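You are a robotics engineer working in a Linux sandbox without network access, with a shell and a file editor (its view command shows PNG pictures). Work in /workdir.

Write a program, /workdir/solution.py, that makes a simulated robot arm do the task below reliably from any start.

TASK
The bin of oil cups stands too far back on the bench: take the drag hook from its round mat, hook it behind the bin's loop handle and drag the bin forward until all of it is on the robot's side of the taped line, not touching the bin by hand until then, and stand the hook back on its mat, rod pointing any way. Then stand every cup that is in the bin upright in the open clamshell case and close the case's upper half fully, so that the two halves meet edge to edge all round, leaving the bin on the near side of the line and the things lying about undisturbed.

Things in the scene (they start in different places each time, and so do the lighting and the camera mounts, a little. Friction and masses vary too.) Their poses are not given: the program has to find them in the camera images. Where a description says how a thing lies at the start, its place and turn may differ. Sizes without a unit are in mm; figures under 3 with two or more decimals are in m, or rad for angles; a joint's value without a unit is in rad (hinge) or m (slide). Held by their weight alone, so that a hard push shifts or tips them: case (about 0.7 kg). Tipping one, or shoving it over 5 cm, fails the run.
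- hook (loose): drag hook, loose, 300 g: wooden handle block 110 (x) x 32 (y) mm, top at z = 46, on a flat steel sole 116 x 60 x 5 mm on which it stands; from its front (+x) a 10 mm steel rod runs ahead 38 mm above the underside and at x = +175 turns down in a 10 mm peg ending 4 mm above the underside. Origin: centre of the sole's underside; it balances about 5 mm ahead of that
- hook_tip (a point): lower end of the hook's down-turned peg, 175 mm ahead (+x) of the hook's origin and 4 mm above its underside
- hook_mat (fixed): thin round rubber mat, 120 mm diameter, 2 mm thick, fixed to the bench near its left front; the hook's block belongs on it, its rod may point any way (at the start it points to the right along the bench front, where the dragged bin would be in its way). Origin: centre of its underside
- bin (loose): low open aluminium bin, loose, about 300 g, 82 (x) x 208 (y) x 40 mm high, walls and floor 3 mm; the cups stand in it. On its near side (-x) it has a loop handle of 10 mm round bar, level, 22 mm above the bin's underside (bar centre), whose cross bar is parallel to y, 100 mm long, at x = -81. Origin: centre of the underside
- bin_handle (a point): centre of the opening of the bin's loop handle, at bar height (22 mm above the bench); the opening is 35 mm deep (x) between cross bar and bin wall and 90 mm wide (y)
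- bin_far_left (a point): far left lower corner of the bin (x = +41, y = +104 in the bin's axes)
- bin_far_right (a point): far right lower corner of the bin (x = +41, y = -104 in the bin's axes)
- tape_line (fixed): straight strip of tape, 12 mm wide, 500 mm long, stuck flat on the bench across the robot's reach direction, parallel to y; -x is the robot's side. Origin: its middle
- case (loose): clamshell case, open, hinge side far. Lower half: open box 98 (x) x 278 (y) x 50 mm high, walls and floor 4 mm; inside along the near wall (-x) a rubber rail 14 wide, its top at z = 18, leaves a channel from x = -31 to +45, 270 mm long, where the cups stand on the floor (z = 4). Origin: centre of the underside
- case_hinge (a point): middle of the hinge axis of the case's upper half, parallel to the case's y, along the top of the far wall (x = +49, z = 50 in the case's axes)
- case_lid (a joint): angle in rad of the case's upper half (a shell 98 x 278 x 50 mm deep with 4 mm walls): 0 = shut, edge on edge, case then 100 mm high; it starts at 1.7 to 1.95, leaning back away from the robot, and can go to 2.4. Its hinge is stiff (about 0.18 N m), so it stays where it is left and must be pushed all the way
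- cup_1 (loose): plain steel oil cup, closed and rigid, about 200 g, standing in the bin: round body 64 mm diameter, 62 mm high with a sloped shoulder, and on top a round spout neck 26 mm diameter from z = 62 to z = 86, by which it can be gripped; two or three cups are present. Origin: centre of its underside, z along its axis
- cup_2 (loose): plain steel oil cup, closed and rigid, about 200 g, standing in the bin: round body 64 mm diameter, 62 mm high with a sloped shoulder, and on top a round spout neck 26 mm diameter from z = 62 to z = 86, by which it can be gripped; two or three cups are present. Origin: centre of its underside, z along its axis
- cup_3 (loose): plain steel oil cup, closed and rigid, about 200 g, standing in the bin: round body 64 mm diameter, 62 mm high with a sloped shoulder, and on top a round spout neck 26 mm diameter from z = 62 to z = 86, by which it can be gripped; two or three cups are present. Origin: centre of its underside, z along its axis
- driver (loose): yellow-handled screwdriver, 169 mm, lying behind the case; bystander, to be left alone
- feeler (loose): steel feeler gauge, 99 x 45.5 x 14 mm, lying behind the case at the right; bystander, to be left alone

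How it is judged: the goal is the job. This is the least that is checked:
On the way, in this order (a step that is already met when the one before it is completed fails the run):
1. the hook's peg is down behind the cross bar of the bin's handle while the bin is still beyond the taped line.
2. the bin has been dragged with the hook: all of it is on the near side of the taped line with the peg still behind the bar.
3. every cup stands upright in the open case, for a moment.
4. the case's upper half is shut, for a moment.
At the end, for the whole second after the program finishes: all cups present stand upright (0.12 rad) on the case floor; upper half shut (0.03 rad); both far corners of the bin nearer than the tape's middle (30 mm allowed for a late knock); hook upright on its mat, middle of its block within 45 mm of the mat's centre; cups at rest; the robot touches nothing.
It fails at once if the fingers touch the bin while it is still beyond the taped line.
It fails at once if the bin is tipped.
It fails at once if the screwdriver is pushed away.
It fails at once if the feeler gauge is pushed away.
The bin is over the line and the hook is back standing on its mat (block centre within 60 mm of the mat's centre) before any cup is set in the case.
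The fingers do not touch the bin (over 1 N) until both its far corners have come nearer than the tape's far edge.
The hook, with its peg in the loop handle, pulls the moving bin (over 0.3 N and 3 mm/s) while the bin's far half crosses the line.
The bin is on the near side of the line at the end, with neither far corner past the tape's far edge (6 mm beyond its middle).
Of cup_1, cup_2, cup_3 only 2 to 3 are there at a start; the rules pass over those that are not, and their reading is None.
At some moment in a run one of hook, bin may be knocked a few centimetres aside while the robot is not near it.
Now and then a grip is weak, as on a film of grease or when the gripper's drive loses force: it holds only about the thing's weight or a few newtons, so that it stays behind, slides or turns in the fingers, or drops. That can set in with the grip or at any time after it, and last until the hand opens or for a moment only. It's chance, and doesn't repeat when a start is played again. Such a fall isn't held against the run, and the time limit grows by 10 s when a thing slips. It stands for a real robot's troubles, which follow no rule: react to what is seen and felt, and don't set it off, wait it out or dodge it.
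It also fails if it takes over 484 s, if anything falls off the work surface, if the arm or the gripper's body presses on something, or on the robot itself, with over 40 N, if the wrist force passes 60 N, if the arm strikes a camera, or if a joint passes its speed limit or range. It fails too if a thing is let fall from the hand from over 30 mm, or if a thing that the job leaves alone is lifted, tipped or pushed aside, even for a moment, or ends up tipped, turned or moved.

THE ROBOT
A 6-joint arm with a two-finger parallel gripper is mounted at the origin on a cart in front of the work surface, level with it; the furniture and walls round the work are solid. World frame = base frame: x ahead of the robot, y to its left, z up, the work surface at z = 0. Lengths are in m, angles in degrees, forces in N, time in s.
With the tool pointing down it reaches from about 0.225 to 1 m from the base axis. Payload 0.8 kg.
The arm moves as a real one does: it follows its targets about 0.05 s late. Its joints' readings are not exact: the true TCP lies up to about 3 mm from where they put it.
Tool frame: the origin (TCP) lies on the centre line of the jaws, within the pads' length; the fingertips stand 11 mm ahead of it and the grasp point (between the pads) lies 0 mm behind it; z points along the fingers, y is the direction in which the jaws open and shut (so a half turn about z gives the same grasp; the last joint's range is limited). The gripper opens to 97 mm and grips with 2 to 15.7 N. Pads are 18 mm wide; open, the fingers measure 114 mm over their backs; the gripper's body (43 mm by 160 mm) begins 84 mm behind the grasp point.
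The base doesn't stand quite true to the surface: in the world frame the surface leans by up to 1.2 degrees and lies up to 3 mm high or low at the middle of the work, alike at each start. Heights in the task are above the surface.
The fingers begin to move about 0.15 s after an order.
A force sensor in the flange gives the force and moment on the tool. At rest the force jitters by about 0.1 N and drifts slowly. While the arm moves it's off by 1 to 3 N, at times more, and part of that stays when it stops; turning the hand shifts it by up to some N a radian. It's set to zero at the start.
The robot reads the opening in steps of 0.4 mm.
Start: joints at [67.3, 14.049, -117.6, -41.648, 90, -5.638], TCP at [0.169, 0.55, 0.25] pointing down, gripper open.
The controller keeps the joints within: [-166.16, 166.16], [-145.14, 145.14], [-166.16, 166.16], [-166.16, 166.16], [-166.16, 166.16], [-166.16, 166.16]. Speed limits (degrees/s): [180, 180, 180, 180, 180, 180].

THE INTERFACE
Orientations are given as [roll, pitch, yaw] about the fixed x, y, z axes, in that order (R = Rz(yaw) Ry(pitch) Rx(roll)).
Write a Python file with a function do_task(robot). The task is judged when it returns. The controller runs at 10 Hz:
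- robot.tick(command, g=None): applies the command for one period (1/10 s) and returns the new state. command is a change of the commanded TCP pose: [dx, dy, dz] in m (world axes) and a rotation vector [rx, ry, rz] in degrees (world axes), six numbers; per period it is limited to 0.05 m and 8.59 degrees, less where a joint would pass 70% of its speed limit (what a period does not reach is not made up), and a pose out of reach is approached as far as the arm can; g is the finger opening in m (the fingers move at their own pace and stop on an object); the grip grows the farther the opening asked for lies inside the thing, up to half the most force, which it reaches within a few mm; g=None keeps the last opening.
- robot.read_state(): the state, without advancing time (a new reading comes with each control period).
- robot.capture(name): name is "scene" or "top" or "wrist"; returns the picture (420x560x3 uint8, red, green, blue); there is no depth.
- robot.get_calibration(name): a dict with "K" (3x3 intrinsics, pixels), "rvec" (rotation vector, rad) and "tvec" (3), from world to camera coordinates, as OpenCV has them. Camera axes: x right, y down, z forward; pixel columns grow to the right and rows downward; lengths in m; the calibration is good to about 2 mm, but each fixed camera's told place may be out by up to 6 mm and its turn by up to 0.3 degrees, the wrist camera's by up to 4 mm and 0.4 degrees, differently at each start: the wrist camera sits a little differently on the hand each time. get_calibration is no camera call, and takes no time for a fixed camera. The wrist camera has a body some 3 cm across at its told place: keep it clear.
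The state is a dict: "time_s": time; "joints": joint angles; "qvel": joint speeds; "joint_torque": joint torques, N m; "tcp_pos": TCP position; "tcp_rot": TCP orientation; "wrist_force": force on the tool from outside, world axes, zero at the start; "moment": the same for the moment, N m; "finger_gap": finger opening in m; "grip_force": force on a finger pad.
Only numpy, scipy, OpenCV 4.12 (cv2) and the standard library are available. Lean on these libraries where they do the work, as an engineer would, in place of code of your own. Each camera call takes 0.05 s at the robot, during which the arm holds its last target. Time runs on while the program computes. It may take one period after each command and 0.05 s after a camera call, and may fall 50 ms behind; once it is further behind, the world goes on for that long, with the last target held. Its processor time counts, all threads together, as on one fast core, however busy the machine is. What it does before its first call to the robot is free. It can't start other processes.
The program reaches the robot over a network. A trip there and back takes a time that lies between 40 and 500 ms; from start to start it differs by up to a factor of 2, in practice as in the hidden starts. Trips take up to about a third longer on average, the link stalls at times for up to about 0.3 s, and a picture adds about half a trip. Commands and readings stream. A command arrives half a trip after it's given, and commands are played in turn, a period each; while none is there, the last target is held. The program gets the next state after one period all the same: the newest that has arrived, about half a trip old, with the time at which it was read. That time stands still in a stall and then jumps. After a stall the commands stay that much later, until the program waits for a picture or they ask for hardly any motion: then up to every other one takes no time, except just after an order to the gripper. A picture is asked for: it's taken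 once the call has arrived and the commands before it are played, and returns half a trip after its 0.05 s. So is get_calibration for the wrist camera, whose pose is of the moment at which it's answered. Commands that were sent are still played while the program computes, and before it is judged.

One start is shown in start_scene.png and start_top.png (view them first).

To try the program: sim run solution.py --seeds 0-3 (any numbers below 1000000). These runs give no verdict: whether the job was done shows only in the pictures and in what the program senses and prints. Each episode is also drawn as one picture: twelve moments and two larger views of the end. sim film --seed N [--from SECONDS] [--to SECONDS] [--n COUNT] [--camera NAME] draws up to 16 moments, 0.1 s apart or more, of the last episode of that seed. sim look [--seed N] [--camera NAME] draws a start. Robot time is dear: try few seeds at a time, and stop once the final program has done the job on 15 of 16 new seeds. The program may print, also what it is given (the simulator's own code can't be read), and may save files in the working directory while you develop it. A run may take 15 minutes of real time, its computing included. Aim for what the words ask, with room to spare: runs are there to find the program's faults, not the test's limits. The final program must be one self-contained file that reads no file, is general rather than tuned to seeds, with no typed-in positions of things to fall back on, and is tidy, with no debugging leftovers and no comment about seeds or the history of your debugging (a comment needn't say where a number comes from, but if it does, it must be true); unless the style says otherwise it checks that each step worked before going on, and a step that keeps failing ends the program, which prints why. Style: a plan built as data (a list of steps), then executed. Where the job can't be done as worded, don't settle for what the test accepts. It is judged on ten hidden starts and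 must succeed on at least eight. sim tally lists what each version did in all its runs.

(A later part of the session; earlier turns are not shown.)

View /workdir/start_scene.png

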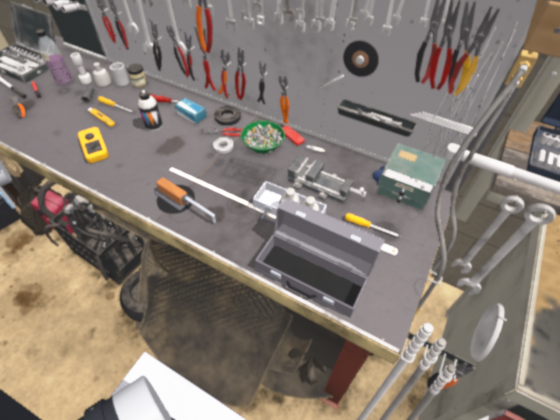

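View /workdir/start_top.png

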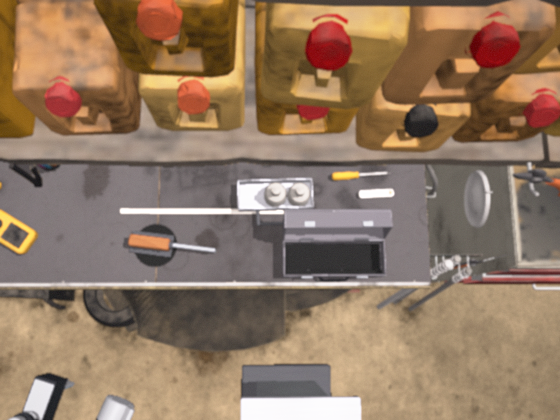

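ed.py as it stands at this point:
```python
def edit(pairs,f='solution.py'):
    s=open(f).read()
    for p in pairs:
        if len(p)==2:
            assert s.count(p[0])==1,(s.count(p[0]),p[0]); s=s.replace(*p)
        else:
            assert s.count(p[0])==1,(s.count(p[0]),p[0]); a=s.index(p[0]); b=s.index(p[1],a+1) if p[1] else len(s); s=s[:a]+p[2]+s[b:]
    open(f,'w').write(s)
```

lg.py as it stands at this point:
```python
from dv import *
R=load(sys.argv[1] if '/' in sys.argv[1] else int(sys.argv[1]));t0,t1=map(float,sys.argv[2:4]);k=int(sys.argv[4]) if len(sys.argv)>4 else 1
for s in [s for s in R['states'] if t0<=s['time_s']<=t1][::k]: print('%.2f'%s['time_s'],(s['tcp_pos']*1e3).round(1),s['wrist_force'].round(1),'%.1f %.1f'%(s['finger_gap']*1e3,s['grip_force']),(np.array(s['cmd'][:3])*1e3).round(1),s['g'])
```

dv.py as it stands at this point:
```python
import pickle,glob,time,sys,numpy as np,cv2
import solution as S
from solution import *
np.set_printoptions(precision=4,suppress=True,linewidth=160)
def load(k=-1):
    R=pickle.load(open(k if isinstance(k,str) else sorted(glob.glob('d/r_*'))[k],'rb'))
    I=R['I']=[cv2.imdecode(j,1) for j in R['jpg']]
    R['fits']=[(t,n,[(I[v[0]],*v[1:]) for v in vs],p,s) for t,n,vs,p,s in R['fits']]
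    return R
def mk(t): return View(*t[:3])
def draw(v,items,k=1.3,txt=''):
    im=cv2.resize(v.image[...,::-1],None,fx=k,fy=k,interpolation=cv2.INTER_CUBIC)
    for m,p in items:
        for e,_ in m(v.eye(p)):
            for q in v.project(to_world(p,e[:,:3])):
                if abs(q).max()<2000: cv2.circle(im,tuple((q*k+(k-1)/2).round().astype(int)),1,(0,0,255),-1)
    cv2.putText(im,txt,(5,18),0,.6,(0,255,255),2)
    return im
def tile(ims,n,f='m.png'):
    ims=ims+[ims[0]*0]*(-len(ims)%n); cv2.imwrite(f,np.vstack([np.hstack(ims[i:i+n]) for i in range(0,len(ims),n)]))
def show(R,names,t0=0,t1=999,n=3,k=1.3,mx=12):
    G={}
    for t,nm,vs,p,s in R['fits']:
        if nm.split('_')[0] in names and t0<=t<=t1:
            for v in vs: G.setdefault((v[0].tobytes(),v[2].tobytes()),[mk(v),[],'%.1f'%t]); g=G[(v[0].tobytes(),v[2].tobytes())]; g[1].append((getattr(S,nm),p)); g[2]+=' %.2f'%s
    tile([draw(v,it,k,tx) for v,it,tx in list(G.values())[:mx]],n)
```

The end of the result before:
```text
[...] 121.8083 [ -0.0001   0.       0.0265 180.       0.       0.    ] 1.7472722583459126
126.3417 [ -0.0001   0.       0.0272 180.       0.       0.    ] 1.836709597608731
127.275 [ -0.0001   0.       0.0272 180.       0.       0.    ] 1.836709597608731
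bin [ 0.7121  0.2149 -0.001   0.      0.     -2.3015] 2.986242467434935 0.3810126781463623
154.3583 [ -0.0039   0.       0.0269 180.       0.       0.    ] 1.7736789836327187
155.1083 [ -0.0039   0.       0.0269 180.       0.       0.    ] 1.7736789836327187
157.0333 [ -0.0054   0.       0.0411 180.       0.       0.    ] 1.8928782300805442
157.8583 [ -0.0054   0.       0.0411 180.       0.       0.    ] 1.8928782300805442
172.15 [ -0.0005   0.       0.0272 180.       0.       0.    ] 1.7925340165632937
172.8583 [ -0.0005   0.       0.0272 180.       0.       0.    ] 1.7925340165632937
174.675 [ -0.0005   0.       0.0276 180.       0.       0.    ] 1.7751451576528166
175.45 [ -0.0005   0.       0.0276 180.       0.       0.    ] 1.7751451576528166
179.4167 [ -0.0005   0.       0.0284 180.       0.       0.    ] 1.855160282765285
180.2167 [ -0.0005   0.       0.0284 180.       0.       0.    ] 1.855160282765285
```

```bash
cd /workdir; python3 - <<'E'
from ed import edit
edit([("VERB=True","""VERB=True
_D=Arm.descend
def _d(self,z,f,l):
    r=_D(self,z,f,l); print('        descend goal %.4f at %.4f contact %s F %s'%(z,self.state['tcp_pos'][2],r,self.state['wrist_force'].round(1))); return r
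Arm.descend=_d""")],'harness.txt')
E
cat solution.py harness.txt > dbg.py; sim run dbg.py --seeds 6-9 > o.txt; grep -v _model o.txt
```

```text
seed 6: ran (209.95 s, 8.32 s of it while the program computed)
  peaks (forces smoothed over 0.04 s; joint_speed as a share of its limit): {'wrist_N': 13.21, 'joint_speed': 0.49}
  printed:
       0.0 s  survey the bench
       0.0 s  measure the case
      14.1 s  measure the bin
      21.8 s  align the fixed cameras
      21.8 s  take the hook
      35.0 s  hook the bin's handle
      43.6 s  drag the bin over the line
      52.1 s    trouble: cannot make out the hook in the hand (score 0.66)
            descend goal 0.0228 at 0.0259 contact True F [-8.2 -6.8  7.6]
      66.3 s  measure the bin
      77.0 s  take the hook
      88.8 s  hook the bin's handle
      96.9 s  drag the bin over the line
     100.2 s    trouble: the hook slipped 7 mm in the fingers
            descend goal 0.0228 at 0.0251 contact True F [-4.3 -7.6  6.4]
     116.2 s  measure the bin
     123.7 s  take the hook
     135.6 s  hook the bin's handle
     143.2 s  drag the bin over the line
     146.2 s    trouble: the hook slipped 7 mm in the fingers
            descend goal 0.0228 at 0.0255 contact True F [-3.5 -7.6  6.8]
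     161.7 s  measure the bin
     169.2 s  take the hook
     180.9 s  hook the bin's handle
     188.8 s  drag the bin over the line
     193.5 s    trouble: the hook slipped 17 mm in the fingers
            descend goal 0.0228 at 0.0283 contact True F [-5.6 -6.3  7.7]
    Giving up: 'drag the bin over the line' keeps failing: the hook slipped 17 mm in the fingers
    END margin -0.021 hook-mat 0.063 bin [  0.6001   0.2033  -0.0005 -17.1454] case [ 0.6085 -0.186  -0.005  -1.4771] cups []
    d/r_1799216613766.pkl
seed 7: ran (224.24 s, 8.27 s of it while the program computed)
  peaks (forces smoothed over 0.04 s; joint_speed as a share of its limit): {'wrist_N': 12.66, 'joint_speed': 0.52}
  printed:
       0.0 s  survey the bench
       0.0 s  measure the case
      13.5 s  measure the bin
      21.0 s  align the fixed cameras
      21.0 s  take the hook
      33.4 s  hook the bin's handle
      41.5 s  drag the bin over the line
      46.8 s    trouble: cannot make out the hook in the hand (score 0.59)
            descend goal 0.0231 at 0.0266 contact True F [-11.6  -5.9  10. ]
      64.2 s  measure the bin
      74.5 s  take the hook
      86.0 s  hook the bin's handle
      93.9 s  drag the bin over the line
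      97.5 s    trouble: cannot make out the hook in the hand (score 0.74)
            descend goal 0.0231 at 0.0260 contact True F [-8.8 -2.5  7.8]
     113.8 s  measure the bin
     124.0 s  take the hook
     135.3 s  hook the bin's handle
     143.8 s  drag the bin over the line
     150.5 s    trouble: the bin did not follow the hook
            descend goal 0.0231 at 0.0301 contact True F [-8.  -8.2  7.2]
     165.8 s  measure the bin
     173.1 s  take the hook
     184.2 s  hook the bin's handle
     193.3 s  drag the bin over the line
     207.0 s    trouble: the bin did not follow the hook
            descend goal 0.0231 at 0.0241 contact False F [-4.2 -3.9 -1.8]
    Giving up: 'drag the bin over the line' keeps failing: the bin did not follow the hook
    END margin -0.052 hook-mat 0.174 bin [  0.6119   0.1921  -0.001  -35.3235] case [ 0.586  -0.104  -0.0055 -3.5081] cups []
    d/r_1799216627078.pkl
seed 8: ran (185.39 s, 7.69 s of it while the program computed)
  peaks (forces smoothed over 0.04 s; joint_speed as a share of its limit): {'wrist_N': 14.67, 'joint_speed': 0.54}
  printed:
       0.0 s  survey the bench
       0.0 s  measure the case
      14.2 s  measure the bin
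      21.4 s  align the fixed cameras
      21.4 s  take the hook
      34.0 s  hook the bin's handle
      42.6 s  drag the bin over the line
      52.8 s  stand the hook on its mat
            descend goal 0.0231 at 0.0254 contact True F [-6.4  2.5  7.4]
      71.4 s  count the cups in the case
      79.8 s  check the bench before cup 1
      81.3 s  look in the bin for cup 1
      90.7 s  take cup 1
      98.2 s  stand cup 1 in the case
            descend goal 0.0735 at 0.0760 contact True F [-2.9  0.6 12.8]
     119.4 s  check the bench before cup 2
     120.6 s  look in the bin for cup 2
     129.9 s  take cup 2
     137.6 s  stand cup 2 in the case
            descend goal 0.0730 at 0.0752 contact True F [-4.6  0.5 13.4]
     158.3 s  check the cups
     158.3 s  shut the lid
            descend goal 0.0985 at 0.1078 contact True F [-6.8  7.6  8.3]
     180.8 s  check the bench
    Done: bin over the line, hook on its mat, cups in the shut case.
    END margin 0.026 hook-mat 0.004 bin [ 0.577   0.1259 -0.0015 -1.3934] case [ 0.5125 -0.183  -0.0065  3.8774] cups [array([ 0.008, -0.082]), array([ 0.006, -0.002])]
    d/r_1799216580143.pkl
seed 9: ran (262.73 s, 7.54 s of it while the program computed)
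  peaks (forces smoothed over 0.04 s; joint_speed as a share of its limit): {'wrist_N': 15.32, 'joint_speed': 0.5}
  printed:
       0.0 s  survey the bench
       0.0 s  measure the case
      14.5 s  measure the bin
      22.2 s  align the fixed cameras
      22.2 s  take the hook
      35.2 s  hook the bin's handle
      44.2 s  drag the bin over the line
      58.4 s  stand the hook on its mat
            descend goal 0.0259 at 0.0284 contact True F [-6.  -8.4  6.6]
      78.8 s  count the cups in the case
      87.8 s  check the bench before cup 1
      88.9 s  look in the bin for cup 1
     101.5 s  take cup 1
     109.1 s  stand cup 1 in the case
            descend goal 0.0725 at 0.0753 contact True F [-5.   3.2 12.4]
     130.1 s  check the bench before cup 2
     131.1 s  look in the bin for cup 2
     140.9 s  take cup 2
     148.4 s  stand cup 2 in the case
            descend goal 0.0730 at 0.0758 contact True F [-5.4  1.7 11.5]
     168.7 s  check the cups
     168.7 s  shut the lid
            descend goal 0.0975 at 0.1078 contact True F [-9.8 -0.2 11. ]
     190.8 s    trouble: the lid did not come down on the case (4 mm proud)
     192.9 s  shut the lid
            descend goal 0.0975 at 0.1078 contact True F [-10.6   0.1  11.3]
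     212.8 s    trouble: the lid did not come down on the case (4 mm proud)
     214.8 s  shut the lid
            descend goal 0.0975 at 0.1078 contact True F [-11.7   0.7  11.9]
     234.6 s    trouble: the lid did not come down on the case (4 mm proud)
     236.7 s  shut the lid
            descend goal 0.0975 at 0.1078 contact True F [-7.2 -1.1  7.4]
     258.8 s    trouble: the lid did not come down on the case (4 mm proud)
    Giving up: 'shut the lid' keeps failing: the lid did not come down on the case (4 mm proud)
    END margin 0.030 hook-mat 0.005 bin [ 0.5694  0.0896 -0.001  -8.1183] case [ 0.5385 -0.1785 -0.0075  3.8774] cups [array([ 0.006, -0.082]), array([0.006 , 0.0005])]
    d/r_1799216626479.pkl
seed 6 drawn, picture: /workdir/pics/film_28_6.png
seed 7 drawn, picture: /workdir/pics/film_28_7.png
seed 8 drawn, picture: /workdir/pics/film_28_8.png
seed 9 drawn, picture: /workdir/pics/film_28_9.png
4 run
```

```bash
cd /workdir; python3 lg.py d/r_1799216613766.pkl 42 53 2; python3 lg.py d/r_1799216627078.pkl 42 47 2; echo; python3 lg.py d/r_1799216626479.pkl 176 190 3;  grep -A28 "35.0 s  hook the" o.txt;grep -A32 "35.2 s  hook the" o.txt; sim film --seed 6 --from 42 --to 66 --n 16 --camera top; sim film --seed 6 --from 42 --to 56 --n 16 --camera wrist
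```

```text
42.05 [532.9 341.9  70.9] [-0.2 -8.7 -2.7] 32.1 7.8 [ -8.3 -17.5  -1. ] None
42.15 [521.2 333.2  70.2] [ 1.5 -7.5 -2.7] 32.1 7.8 [ -3.7 -15.6  -0.8] None
42.46 [483.6 290.4  67.3] [ 0.9 -7.5 -2.6] 32.1 7.8 [-0.8 -9.9 -0.5] None
42.65 [467.6 257.   65.4] [ 2.  -5.8 -3.1] 32.1 7.8 [-0.  -2.1 -0.1] None
42.77 [462.1 237.8  64.4] [ 3.2 -3.6 -1.2] 32.1 7.8 [ 0.  0. -3.] None
43.03 [458.1 208.3  62.7] [ 2.8 -5.1 -3.4] 32.1 7.8 [ 0.   0.  -5.7] None
43.25 [458.2 200.6  62.3] [ 2.6 -4.1 -2.9] 32.1 7.8 [ 0.   0.  -5.7] None
43.44 [459.8 200.7  63. ] [ 2.7 -4.5 -2.4] 32.1 7.8 [ 0.  0. -3.] None
43.59 [459.7 200.8  55.4] [ 2.9 -4.3 -2.6] 32.1 7.8 [0. 0. 0.] None
44.67 [457.8 200.3  26.6] [ 2.4 -4.4 -2.7] 32.1 7.8 [-2.8 -0.8  0. ] None
44.93 [457.7 200.4  26.6] [ 2.5 -4.4 -2.7] 32.1 7.8 [-4.5 -1.3  0. ] None
45.00 [457.7 200.4  26.6] [ 2.6 -4.4 -2.5] 32.1 7.8 [-2.8 -0.8  0. ] None
45.31 [453.2 199.   26. ] [ 3.1 -4.4 -2.8] 32.1 7.8 [0. 0. 0.] None
46.34 [440.4 195.   27.3] [ 8.8 -3.2 -3.9] 32.1 7.9 [-3.  -0.8 -0.1] None
46.51 [440.4 195.   27.3] [ 8.9 -3.1 -3.8] 32.1 7.9 [-4.8 -1.3 -0.2] None
46.76 [440.3 195.   27.5] [ 9.2 -3.7 -3.6] 32.1 7.9 [-3.  -0.8 -0.1] None
46.95 [435.3 193.4  27.2] [ 9.7 -3.3 -3.8] 32.1 7.9 [0. 0. 0.] None
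47.93 [419.6 188.6  26.8] [ 9.4 -2.5 -3.1] 32.5 8.0 [-2.9 -0.8 -0.2] None
48.21 [419.6 188.6  26.8] [ 9.3 -2.6 -3.2] 32.5 8.0 [-4.6 -1.3 -0.3] None
48.46 [419.6 188.6  26.8] [ 9.1 -2.6 -3.2] 32.5 8.0 [-2.9 -0.8 -0.2] None
48.67 [416.1 187.5  27.1] [ 9.3 -2.4 -3.7] 32.5 8.0 [0. 0. 0.] None
49.87 [400.  182.6  27.7] [ 8.8 -2.7 -3.4] 32.5 8.0 [-2.8 -0.8  0. ] None
49.98 [400.  182.6  27.7] [ 8.7 -2.7 -3.6] 32.5 8.0 [-4.5 -1.3  0. ] None
50.27 [399.9 182.5  27.9] [ 9.6 -2.6 -3.6] 32.5 8.0 [-2.8 -0.8  0. ] None
50.42 [396.9 181.6  28.2] [ 8.8 -1.9 -3.5] 32.5 8.0 [0. 0. 0.] None
51.46 [381.  176.7  29.3] [ 9.4 -2.7 -3.8] 32.9 8.0 [-2.9 -0.8  0.2] None
51.71 [381.  176.7  29.3] [ 9.4 -2.4 -4.2] 32.9 8.0 [-4.6 -1.3  0.3] None
51.95 [381.  176.7  29.3] [ 9.4 -2.5 -3.9] 32.9 8.0 [-2.9 -0.8  0.2] None
52.07 [380.7 176.6  29.5] [10.  -1.7 -3.9] 32.9 8.1 [0. 0. 0.] None
42.53 [482.1 212.5  29.3] [-0.7 -3.5 -2.8] 32.1 7.8 [-1.2 -0.4  0. ] None
42.76 [482.1 212.5  29.3] [-0.8 -3.5 -2.6] 32.1 7.8 [-4.7 -1.6  0. ] None
42.98 [482.1 212.5  29.3] [-0.7 -3.6 -2.8] 32.1 7.8 [-4.7 -1.6  0. ] None
43.17 [481.6 212.3  29.5] [ 0.7 -3.3 -2.3] 32.1 7.8 [-1.2 -0.4  0. ] None
44.30 [459.6 205.   29.9] [ 4.2 -2.3 -3.6] 32.1 7.9 [-0.9 -0.3 -0. ] None
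44.49 [459.6 205.   29.9] [ 4.  -2.4 -3.6] 32.1 7.9 [-3.9 -1.3 -0.1] None
44.71 [459.6 205.   29.9] [ 4.1 -2.3 -3.7] 32.1 7.9 [-4.6 -1.5 -0.1] None
44.88 [458.7 204.7  29.6] [ 4.5 -1.9 -3.2] 32.1 7.9 [-2.6 -0.9 -0. ] None
45.13 [451.4 202.4  29.7] [ 4.6 -2.  -3.6] 32.1 7.9 [0. 0. 0.] None
46.24 [435.1 196.9  29.4] [ 4.3 -1.8 -3.3] 32.1 7.9 [-3.2 -1.1 -0.1] None
46.42 [435.1 196.9  29.4] [ 4.4 -1.7 -3.1] 32.1 7.9 [-5.2 -1.7 -0.1] None
46.54 [435.1 196.9  29.4] [ 4.4 -1.8 -3.6] 32.1 7.9 [-3.2 -1.1 -0.1] None
46.83 [428.9 194.9  29.3] [ 4.8 -1.3 -3.3] 32.1 7.9 [0. 0. 0.] None

176.00 [ 685.8 -168.6  112.9] [-3.6 -1.5  0.2] 40.0 0.0 [-0.6 -0.   0.9] None
176.36 [ 684.7 -168.3   94.6] [-3.  -2.1 -0.1] 40.0 0.0 [-1.1 -0.1  1.4] None
176.62 [ 683.2 -167.7   93.4] [-2.8 -2.2 -0.1] 40.0 0.0 [-1.6 -0.1  1.9] None
176.94 [ 681.4 -167.1   99.3] [-2.5 -3.2  0.1] 40.0 0.0 [-2.2 -0.1  2.2] None
177.20 [ 678.2 -166.7  104. ] [-2.6 -2.4 -0.7] 40.0 0.0 [-2.8 -0.2  2.3] None
177.53 [ 672.3 -168.6  110.4] [-1.1 -1.1 -1.9] 40.0 1.0 [-3.4 -0.2  2.3] None
177.71 [ 668.  -169.   114.3] [-0.7 -1.3 -2.3] 40.0 1.0 [-3.1 -0.2  2.1] None
178.08 [ 657.4 -170.2  123.2] [-0.5 -1.3 -1.8] 40.0 0.9 [-3.6 -0.2  1.8] None
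178.47 [ 645.4 -171.1  131.2] [-0.6 -2.3 -2.1] 40.0 1.1 [-4.  -0.3  1.4] None
178.75 [ 636.2 -171.7  137. ] [-0.8 -2.5 -1.7] 40.0 1.0 [-4.3 -0.3  0.9] None
179.02 [ 625.9 -172.3  141.5] [-0.4 -3.2 -0.7] 40.0 1.1 [-4.4 -0.3  0.2] None
179.34 [ 612.7 -173.   145.8] [-0.1 -2.7 -0.8] 40.0 0.9 [-4.4 -0.3 -0.4] None
179.54 [ 604.2 -173.6  147.4] [-0.1 -2.3 -0.3] 40.0 0.9 [-4.2 -0.3 -1. ] None
179.94 [ 586.5 -174.9  148.2] [-0.7 -2.  -0.3] 40.0 0.8 [-3.8 -0.3 -1.4] None
180.18 [ 575.9 -175.7  147. ] [-1.  -2.3  0.2] 40.0 0.7 [-3.3 -0.2 -1.7] None
180.50 [ 562.8 -176.6  143.9] [-0.6 -1.9  0.2] 40.0 0.6 [-2.8 -0.2 -1.9] None
180.85 [ 549.7 -177.4  138.7] [-1.5 -2.   0.6] 40.0 0.6 [-2.3 -0.2 -1.8] None
181.16 [ 540.  -178.1  133.5] [-1.5 -2.   0.9] 40.0 0.5 [-1.7 -0.1 -1.6] None
181.45 [ 532.6 -178.8  129.7] [-1.5 -2.2  0.6] 40.0 0.5 [-1.2 -0.1 -1.3] None
181.72 [ 526.9 -179.2  125.3] [-4.1 -2.   2.5] 40.0 1.0 [-0.8 -0.1 -0.9] None
182.05 [ 520.9 -179.6  117.8] [-4.5 -2.5  3. ] 40.0 1.3 [-0.3 -0.  -0.4] None
182.37 [ 517.8 -179.7  113.9] [-3.6 -2.6  2.2] 40.0 0.9 [-0.4 -0.   0. ] None
182.60 [ 516.4 -179.8  112.1] [-2.1 -3.   1.2] 40.0 0.5 [-1.2 -0.1  0. ] None
182.95 [ 515.  -179.6  110.7] [-2.2 -2.5  0.9] 40.0 0.4 [0. 0. 0.] None
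183.72 [ 510.3 -179.8  110. ] [-2.9 -2.  -0.3] 40.0 0.0 [0. 0. 0.] None
184.07 [ 510.4 -179.9  110.7] [-2.9 -2.5 -0.4] 40.0 0.0 [ 0.   0.  -0.1] None
184.43 [ 510.5 -179.9  110.7] [-2.8 -2.3 -0.4] 40.0 0.0 [0. 0. 0.] None
184.62 [ 510.8 -180.1  111. ] [-2.6 -2.2 -0.2] 40.0 0.0 [0. 0. 0.] None
185.03 [ 510.9 -180.2  111.1] [-2.5 -2.3  0. ] 40.0 0.0 [0. 0. 0.] None
185.19 [ 510.9 -180.2  111.1] [-2.5 -2.2 -0.2] 40.0 0.0 [0. 0. 0.] None
185.60 [ 510.9 -180.2  111.1] [-2.6 -2.5 -0.1] 40.0 0.0 [0. 0. 0.] None
185.91 [ 510.6 -180.1  110. ] [-3.2 -2.2 -0.3] 40.0 0.0 [ 0.   0.  -0.2] None
186.18 [ 510.6 -180.1  110. ] [-2.9 -2.3 -0.1] 40.0 0.0 [0. 0. 0.] None
186.51 [ 510.7 -180.1  110. ] [-2.9 -2.3 -0.2] 40.0 0.0 [0. 0. 0.] None
186.69 [ 510.8 -180.1  109.3] [-3.  -2.2 -0.2] 40.0 0.0 [ 0.  0. -0.] None
187.12 [ 510.8 -180.1  109.2] [-3.1 -2.1 -0.2] 40.0 0.0 [ 0.  0. -0.] None
187.40 [ 510.7 -180.1  109.2] [-2.9 -2.2 -0.1] 40.0 0.0 [0. 0. 0.] None
187.66 [ 510.4 -180.   108.8] [-2.6 -2.2 -0.2] 40.0 0.0 [ 0.   0.  -0.1] None
187.93 [ 510.3 -179.9  108.3] [-2.8 -2.4 -0.2] 40.0 0.1 [ 0.   0.  -0.1] None
188.32 [ 510.4 -180.   108.4] [-3.1 -2.3 -0.5] 40.0 0.0 [0. 0. 0.] None
188.61 [ 510.4 -180.1  107.8] [-8.8 -0.8  7.6] 40.0 3.7 [ 0.   0.  -0.3] None
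188.88 [ 510.4 -180.1  107.8] [-9.  -0.4  7.8] 40.0 3.7 [0. 0. 0.] None
189.80 [ 510.7 -180.2  107.8] [-9.6 -0.1 11.1] 40.0 5.5 [0.  0.  4.6] None
      35.0 s  hook the bin's handle
            hook_model [ -0.0043   0.       0.0227 180.       0.       0.    ] 2.14 (0.1s)
            bin_model [ 0.6869  0.2313 -0.0005  0.      0.      1.2723] 1.90 (0.2s)
            bin_model [ 0.6869  0.2293 -0.0005  0.      0.      1.2723] 1.92 (0.1s)
            hook_model [ -0.0046   0.       0.0235 180.       0.       0.    ] 1.99 (0.0s)
      43.6 s  drag the bin over the line
            hook_model [ -0.0031   0.       0.0227 180.       0.       0.    ] 1.86 (0.0s)
            hook_model [ -0.0024   0.       0.0212 180.       0.       0.    ] 1.36 (0.0s)
            hook_model [ -0.002    0.       0.0212 180.       0.       0.    ] 1.17 (0.0s)
            hook_model [ -0.0013   0.       0.0224 180.       0.       0.    ] 0.89 (0.1s)
            hook_model [  0.0141   0.       0.0302 180.       0.       0.    ] 0.66 (0.1s)
      52.1 s    trouble: cannot make out the hook in the hand (score 0.66)
            descend goal 0.0228 at 0.0259 contact True F [-8.2 -6.8  7.6]
      66.3 s  measure the bin
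            bin_model [  0.6081   0.2053  -0.0005   0.       0.     -13.0862] 2.98 (0.1s)
            bin_model [  0.6081   0.2053  -0.0005   0.       0.     -13.268 ] 2.84 (0.1s)
            bin_rim_model [  0.6081   0.2053  -0.0005   0.       0.     -13.268 ] 2.55 (0.3s)
            bin_rim_model [  0.6086   0.2053  -0.0005   0.       0.     -13.5103] 2.87 (0.1s)
            cup_model [-0.0005  0.0655  0.003   0.      0.      0.    ] 1.96 (0.0s)
            cup_model [ 0.0005 -0.0025  0.003   0.      0.      0.    ] 1.94 (0.0s)
            cup_model [-0.003 -0.069  0.003  0.     0.     0.   ] 2.06 (0.0s)
      77.0 s  take the hook
            hook_model [  0.5041   0.3499   0.0008   0.       0.     -74.1629] 1.73 (0.1s)
            hook_model [  0.5071   0.3514   0.0008   0.       0.     -72.8814] 3.01 (0.1s)
            hook_model [  0.5046   0.3464   0.0008   0.       0.     -73.8547] 2.70 (1.5s)
            hook_model [ -0.0046   0.       0.0235 180.       0.       0.    ] 2.09 (0.1s)
            hook_model [ -0.0028   0.       0.0227 180.       0.       0.    ] 2.14 (0.1s)
      88.8 s  hook the bin's handle
            hook_model [ -0.0028   0.       0.0224 180.       0.       0.    ] 2.15 (0.0s)
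      35.2 s  hook the bin's handle
            hook_model [ -0.0054   0.       0.0257 180.       0.       0.    ] 1.89 (0.0s)
            bin_model [ 0.7105  0.1015 -0.001   0.      0.     -2.908 ] 1.94 (0.2s)
            bin_model [ 0.7105  0.0975 -0.001   0.      0.     -5.8161] 1.62 (0.1s)
            hook_model [ -0.0054   0.       0.0269 180.       0.       0.    ] 2.04 (0.0s)
      44.2 s  drag the bin over the line
            hook_model [ -0.005    0.       0.0276 180.       0.       0.    ] 1.98 (0.1s)
            hook_model [ -0.005    0.       0.0276 180.       0.       0.    ] 1.95 (0.1s)
            hook_model [ -0.0043   0.       0.0261 180.       0.       0.    ] 1.92 (0.1s)
            hook_model [ -0.005    0.       0.0276 180.       0.       0.    ] 1.89 (0.1s)
            hook_model [ -0.005    0.       0.0276 180.       0.       0.    ] 1.89 (0.1s)
            hook_model [ -0.0043   0.       0.0265 180.       0.       0.    ] 1.97 (0.1s)
            bin_model [ 0.5897  0.0935 -0.001   0.      0.     -8.2395] 1.95 (0.2s)
            bin_model [ 0.5857  0.0895 -0.001   0.      0.     -9.6935] 1.65 (0.1s)
            hook_model [ -0.0043   0.       0.0257 180.       0.       0.    ] 1.98 (0.0s)
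            bin_model [ 0.5713  0.0925 -0.001   0.      0.     -8.7241] 2.26 (0.2s)
            bin_model [ 0.5673  0.0895 -0.001   0.      0.     -8.2395] 2.11 (0.1s)
      58.4 s  stand the hook on its mat
            descend goal 0.0259 at 0.0284 contact True F [-6.  -8.4  6.6]
      78.8 s  count the cups in the case
            case_model [ 0.5385 -0.1785 -0.0055  0.      0.      3.8774] 1.94 (0.5s)
            case_model [ 0.5385 -0.1785 -0.0075  0.      0.      3.8774] 1.99 (0.2s)
      87.8 s  check the bench before cup 1
            hook_model [0.573  0.399  0.0039 0.     0.     4.8379] 3.03 (0.1s)
            hook_model [0.597  0.403  0.0039 0.     0.     6.2939] 0.97 (0.1s)
            bin_model [ 0.5703  0.0925 -0.001   0.      0.     -8.7241] 2.85 (0.1s)
            bin_model [ 0.5713  0.0925 -0.001   0.      0.     -8.7241] 2.84 (0.1s)
      88.9 s  look in the bin for cup 1
            bin_model [ 0.5669  0.0715 -0.001   0.      0.     -8.1789] 2.31 (0.1s)
            bin_model [ 0.5695  0.0891 -0.001   0.      0.     -8.1789] 3.12 (0.1s)
            bin_rim_model [ 0.5695  0.0891 -0.001   0.      0.     -8.1789] 2.75 (0.2s)
            bin_rim_model [ 0.5695  0.0896 -0.0015  0.      0.     -8.1789] 3.07 (0.1s)
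            cup_model [ 0.002 -0.065  0.003  0.     0.     0.   ] 1.95 (0.0s)
picture: /workdir/pics/part_1_6.png
picture: /workdir/pics/part_2_6.png
```

View /workdir/pics/part_1_6.png

View /workdir/pics/part_2_6.png

```bash
cd /workdir; python3 lg.py d/r_1799216580143.pkl 43 53 5; python3 lg.py d/r_1799216626479.pkl 44 56 5; sim film --seed 9 --from 188 --to 192 --n 2 --camera scene
```

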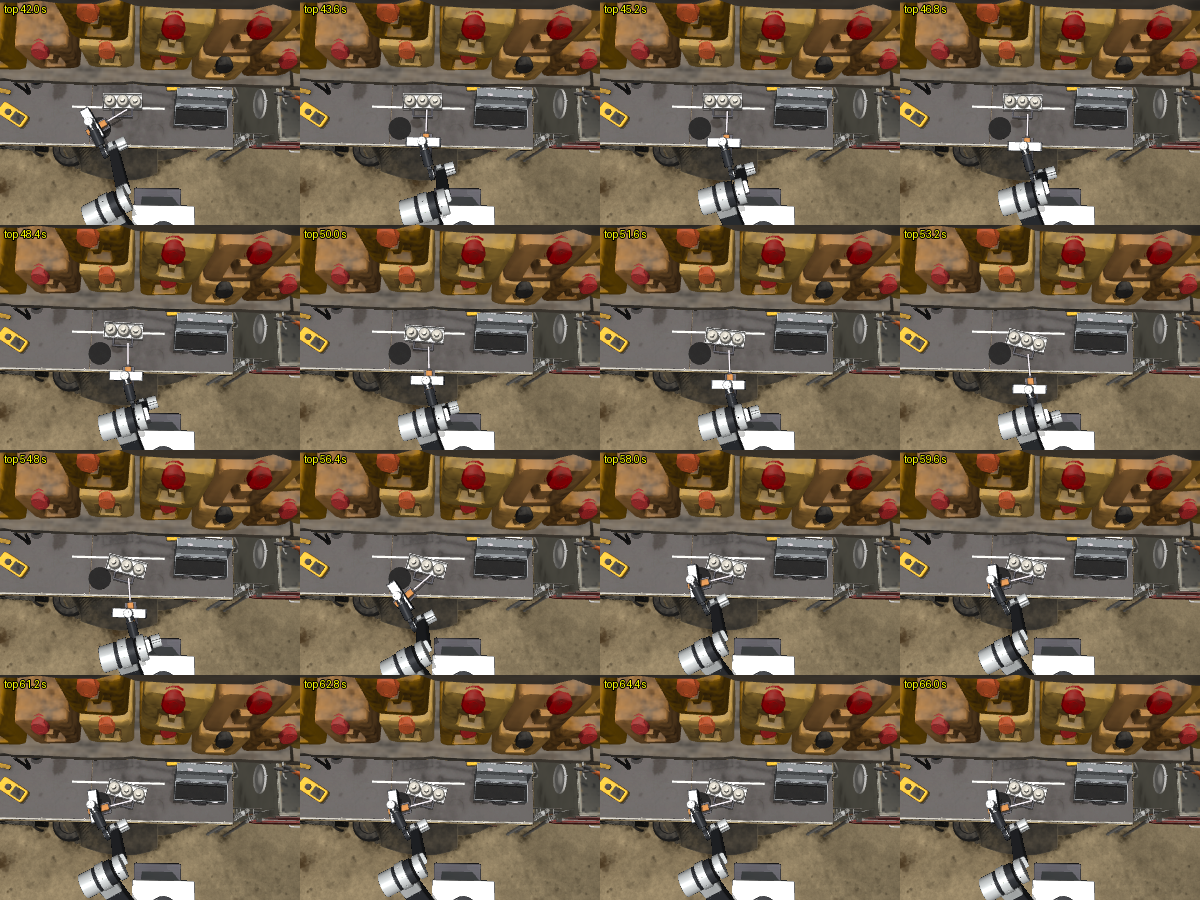

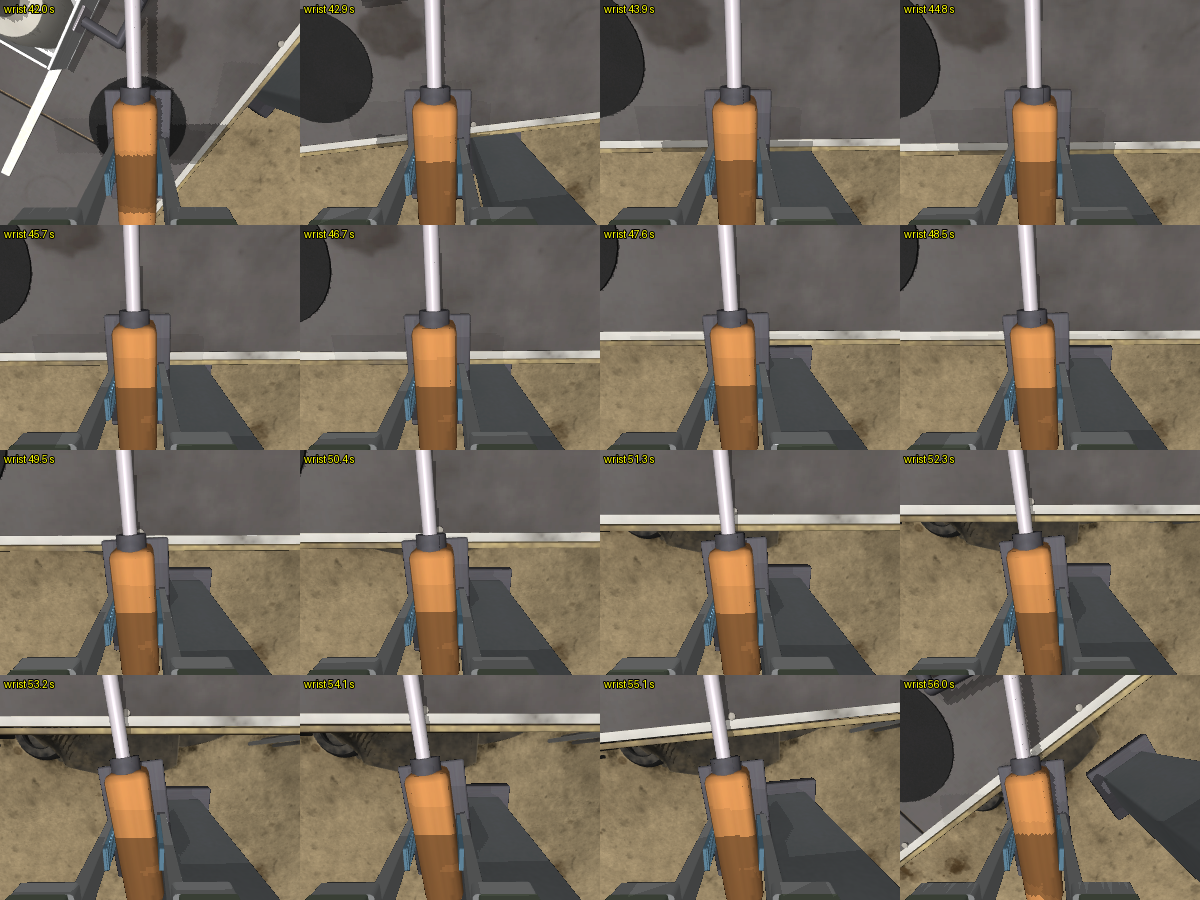

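```text
43.58 [464.9 117.4  26.5] [-2.2  6.1 -2.6] 32.1 7.8 [-1.1  0.   0. ] None
44.07 [464.9 117.4  26.5] [-2.   6.6 -2.5] 32.1 7.8 [-3.   0.1  0. ] None
45.52 [444.3 118.5  27.2] [ 1.4  6.8 -3.8] 32.1 7.9 [-4.3  0.1  0.2] None
46.00 [439.3 118.6  27.3] [ 2.5  6.5 -3.6] 32.1 7.8 [0. 0. 0.] None
47.38 [422.2 119.1  27.7] [ 1.7  6.9 -3.8] 32.1 7.9 [-4.4  0.1 -0.1] None
48.85 [400.5 119.8  27.7] [ 2.7  6.5 -2.7] 32.1 7.9 [-3.1  0.1  0.1] None
49.35 [399.1 119.8  27.5] [ 3.1  7.4 -2.6] 32.1 7.9 [-1.1  0.   0. ] None
50.77 [377.9 120.3  27.7] [ 1.9  6.6 -2.7] 32.1 7.8 [-4.7  0.1  0. ] None
52.02 [356.8 121.   27.8] [ 2.6  6.8 -2.7] 32.1 7.8 [-1.1  0.  -0. ] None
52.56 [356.8 121.   27.8] [ 2.6  7.1 -2.7] 32.1 7.8 [-3.1  0.1 -0.1] None
44.06 [483.4  82.8  64.8] [-2.2 -1.6 -3.3] 32.1 7.8 [ 0.  0. -3.] None
45.48 [480.8  82.   29. ] [-2.9 -2.1 -2.5] 32.1 7.8 [-4.6 -0.1  0. ] None
46.01 [480.8  82.1  29. ] [-3.1 -2.3 -2.7] 32.1 7.8 [0. 0. 0.] None
47.51 [459.6  81.   29.9] [ 2.5 -1.5 -3.2] 32.1 7.9 [-4.6 -0.1  0.2] None
48.99 [435.7  81.3  30.4] [ 2.1 -3.3 -3.3] 32.1 7.8 [-3.2 -0.   0. ] None
49.50 [435.1  81.3  30.5] [ 2.2 -2.1 -4.1] 32.1 7.8 [-1.1 -0.   0. ] None
50.98 [413.1  81.2  30.8] [ 2.4 -1.7 -3.4] 32.1 7.9 [-5.2 -0.1 -0.3] None
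52.38 [390.6  80.5  29.2] [ 2.2 -2.4 -2.9] 32.1 7.8 [-1.1 -0.   0.1] None
52.89 [390.6  80.5  29.2] [ 2.4 -2.3 -2.9] 32.1 7.8 [-3.1 -0.   0.2] None
54.27 [367.2  80.4  30.3] [ 1.7 -2.5 -4. ] 32.1 7.8 [-4.6 -0.1  0. ] None
54.73 [366.2  80.4  31. ] [ 2.8 -2.6 -4.4] 32.1 7.9 [0. 0. 0.] None
picture: /workdir/pics/part_3_9.png
```

View /workdir/pics/film_28_7.png

View /workdir/pics/part_3_9.png

```bash
cd /workdir; cat > t9.py <<'E'
from dv import *
def handle(eye): return [(np.vstack([cylinder_outline((-.081,-.05,.022),(-.081,.05,.022),.005,eye)*[1,1,1,-1,-1,-1]]),'grey')]
def ends(eye):
    r=rectangle(.041,.104,.04); return [(r,'grey')]
for f in sorted(glob.glob('d/r_*'))[2:]:
    R=load(f);F=R['fits'];print(f)
    for i,(t,n,vs,p,s) in enumerate(F):
        if n=='bin_model' and vs[0][2][2,3]>1 and t>25 and F[i-1][1]!='bin_model':
            # nearest wrist truth
            J=[j for j in range(len(F)) if F[j][1]=='bin_rim_model' and F[j+1][1]=='cup_model' and apart(F[j][3],p)<.012]
            if not J: continue
            j=min(J,key=lambda j:abs(j-i));T=F[j][3];C=[]
            for k in range(j+1,len(F)):
                if F[k][1]!='cup_model':break
                if F[k][4]>.9:C.append(F[k][3])
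            V=[mk(v) for v in vs];o=[]
            gm=group_model([(bin_model,pose_of())]+[(cup_model,c) for c in C])
            for m,U in ((bin_model,V[:1]),(bin_model,V),(gm,V[:1]),(gm,V)):
                q,s=fit(m,U,T,leeway(.02,.02,yaw=8),.002,.001);o.append('%5.1f %5.1f %5.1f (%.1f)'%((q[0]-T[0])*1e3,(q[1]-T[1])*1e3,q[5]-T[5],s))
            print('%5.0f'%t,len(V),' | '.join(o))
E
python3 t9.py
```

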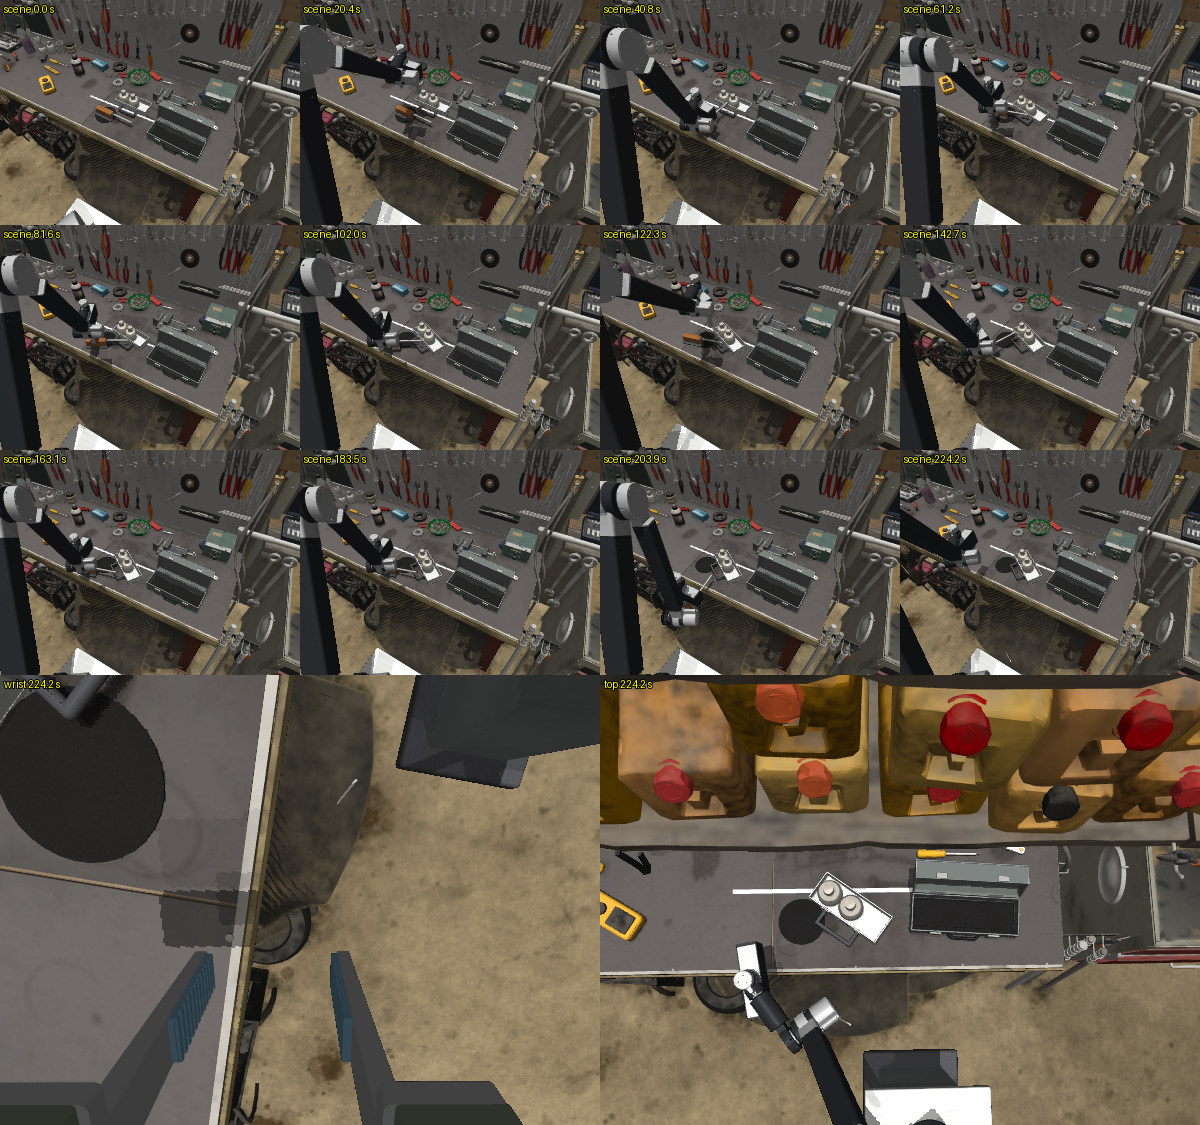

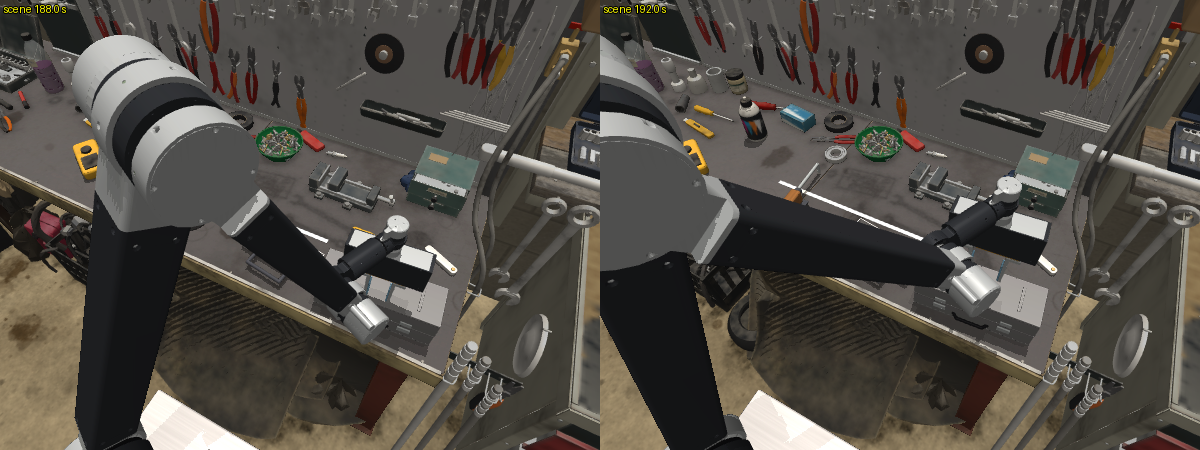

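```text
d/r_1799216580143.pkl
   40 2   2.0   1.0  -0.5 (2.3) |   2.0   1.0  -0.5 (2.1) |   2.0   1.0  -0.5 (2.0) |   2.0   1.0  -0.5 (2.0)
   56 2   3.0   2.0  -0.5 (2.8) |   2.0   1.0   0.0 (1.8) |   3.0   2.0   0.0 (2.2) |   3.0   1.0   0.0 (1.6)
   83 1   1.0   2.0   0.0 (2.7) |   1.0   2.0   0.0 (2.7) |   2.0   2.0   0.0 (2.1) |   2.0   2.0   0.0 (2.1)
  123 1   1.0   3.0   0.0 (2.8) |   1.0   3.0   0.0 (2.8) |   1.0   2.0  -0.5 (2.4) |   1.0   2.0  -0.5 (2.4)
  184 1   1.0   3.0  -1.0 (2.9) |   1.0   3.0  -1.0 (2.9) |   2.0   3.0  -1.0 (1.9) |   2.0   3.0  -1.0 (1.9)
d/r_1799216613766.pkl
   41 2   0.0   2.0   0.0 (2.1) |   0.0   2.0   0.0 (1.9) |   0.0   2.0   0.0 (2.2) |   0.0   2.0   0.0 (2.1)
   94 2   7.0   3.0   2.9 (1.8) |   6.0   4.0   3.4 (1.6) |   7.0   3.0   3.3 (2.0) |   7.0   4.0   3.3 (1.9)
  140 2   0.0   2.0   0.0 (1.9) |   0.0   2.0   0.5 (1.6) |   0.0   2.0   0.0 (2.0) |   0.0   2.0   0.0 (1.9)
  186 2  -1.0   2.0   0.0 (2.0) |  -1.0   2.0   0.0 (1.6) |  -1.0   2.0   0.0 (2.1) |  -1.0   2.0  -0.5 (1.9)
d/r_1799216626479.pkl
   42 2   0.0   3.0  -0.5 (2.6) |   0.0   4.0  -1.0 (1.9) |   0.0   3.0  -0.5 (2.4) |   0.0   4.0  -1.0 (2.1)
   61 2   2.0   2.0  -0.5 (2.8) |   2.0   3.0  -0.5 (2.2) |   2.0   3.0  -0.5 (2.4) |   2.0   3.0  -0.5 (2.1)
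   91 1   1.0   3.0  -0.5 (2.8) |   1.0   3.0  -0.5 (2.8) |   1.0   3.0  -0.5 (2.4) |   1.0   3.0  -0.5 (2.4)
  133 1   1.0   3.0  -0.5 (2.9) |   1.0   3.0  -0.5 (2.9) |   1.0   3.0  -0.5 (2.6) |   1.0   3.0  -0.5 (2.6)
d/r_1799216627078.pkl
   39 2   1.0   0.0   0.5 (2.7) |   1.0  -1.0  -0.5 (2.2) |   1.0   0.0   0.5 (2.4) |   1.0  -1.0  -0.5 (2.2)
   91 2   2.0   1.0   0.0 (2.5) |   1.0  -1.0   0.0 (2.2) |   1.0   0.0   0.0 (2.2) |   1.0  -1.0   0.0 (2.1)
  141 2   2.0   1.0   0.0 (2.4) |   2.0   0.0   0.5 (2.1) |   1.0   0.0   0.0 (2.2) |   1.0  -1.0   0.5 (2.0)
  153 2   2.0   0.0  -0.5 (2.6) |   2.0  -1.0   0.0 (2.2) |   1.0   0.0  -0.5 (2.2) |   2.0  -1.0   0.0 (2.1)
  190 2   2.0   0.0  -0.5 (2.6) |   2.0  -1.0   0.0 (2.2) |   1.0   0.0  -0.5 (2.2) |   2.0  -1.0   0.0 (2.1)
  203 2   2.0   0.0  -0.5 (2.6) |   2.0  -1.0   0.0 (2.2) |   1.0   0.0  -0.5 (2.2) |   2.0  -1.0   0.0 (2.1)
```

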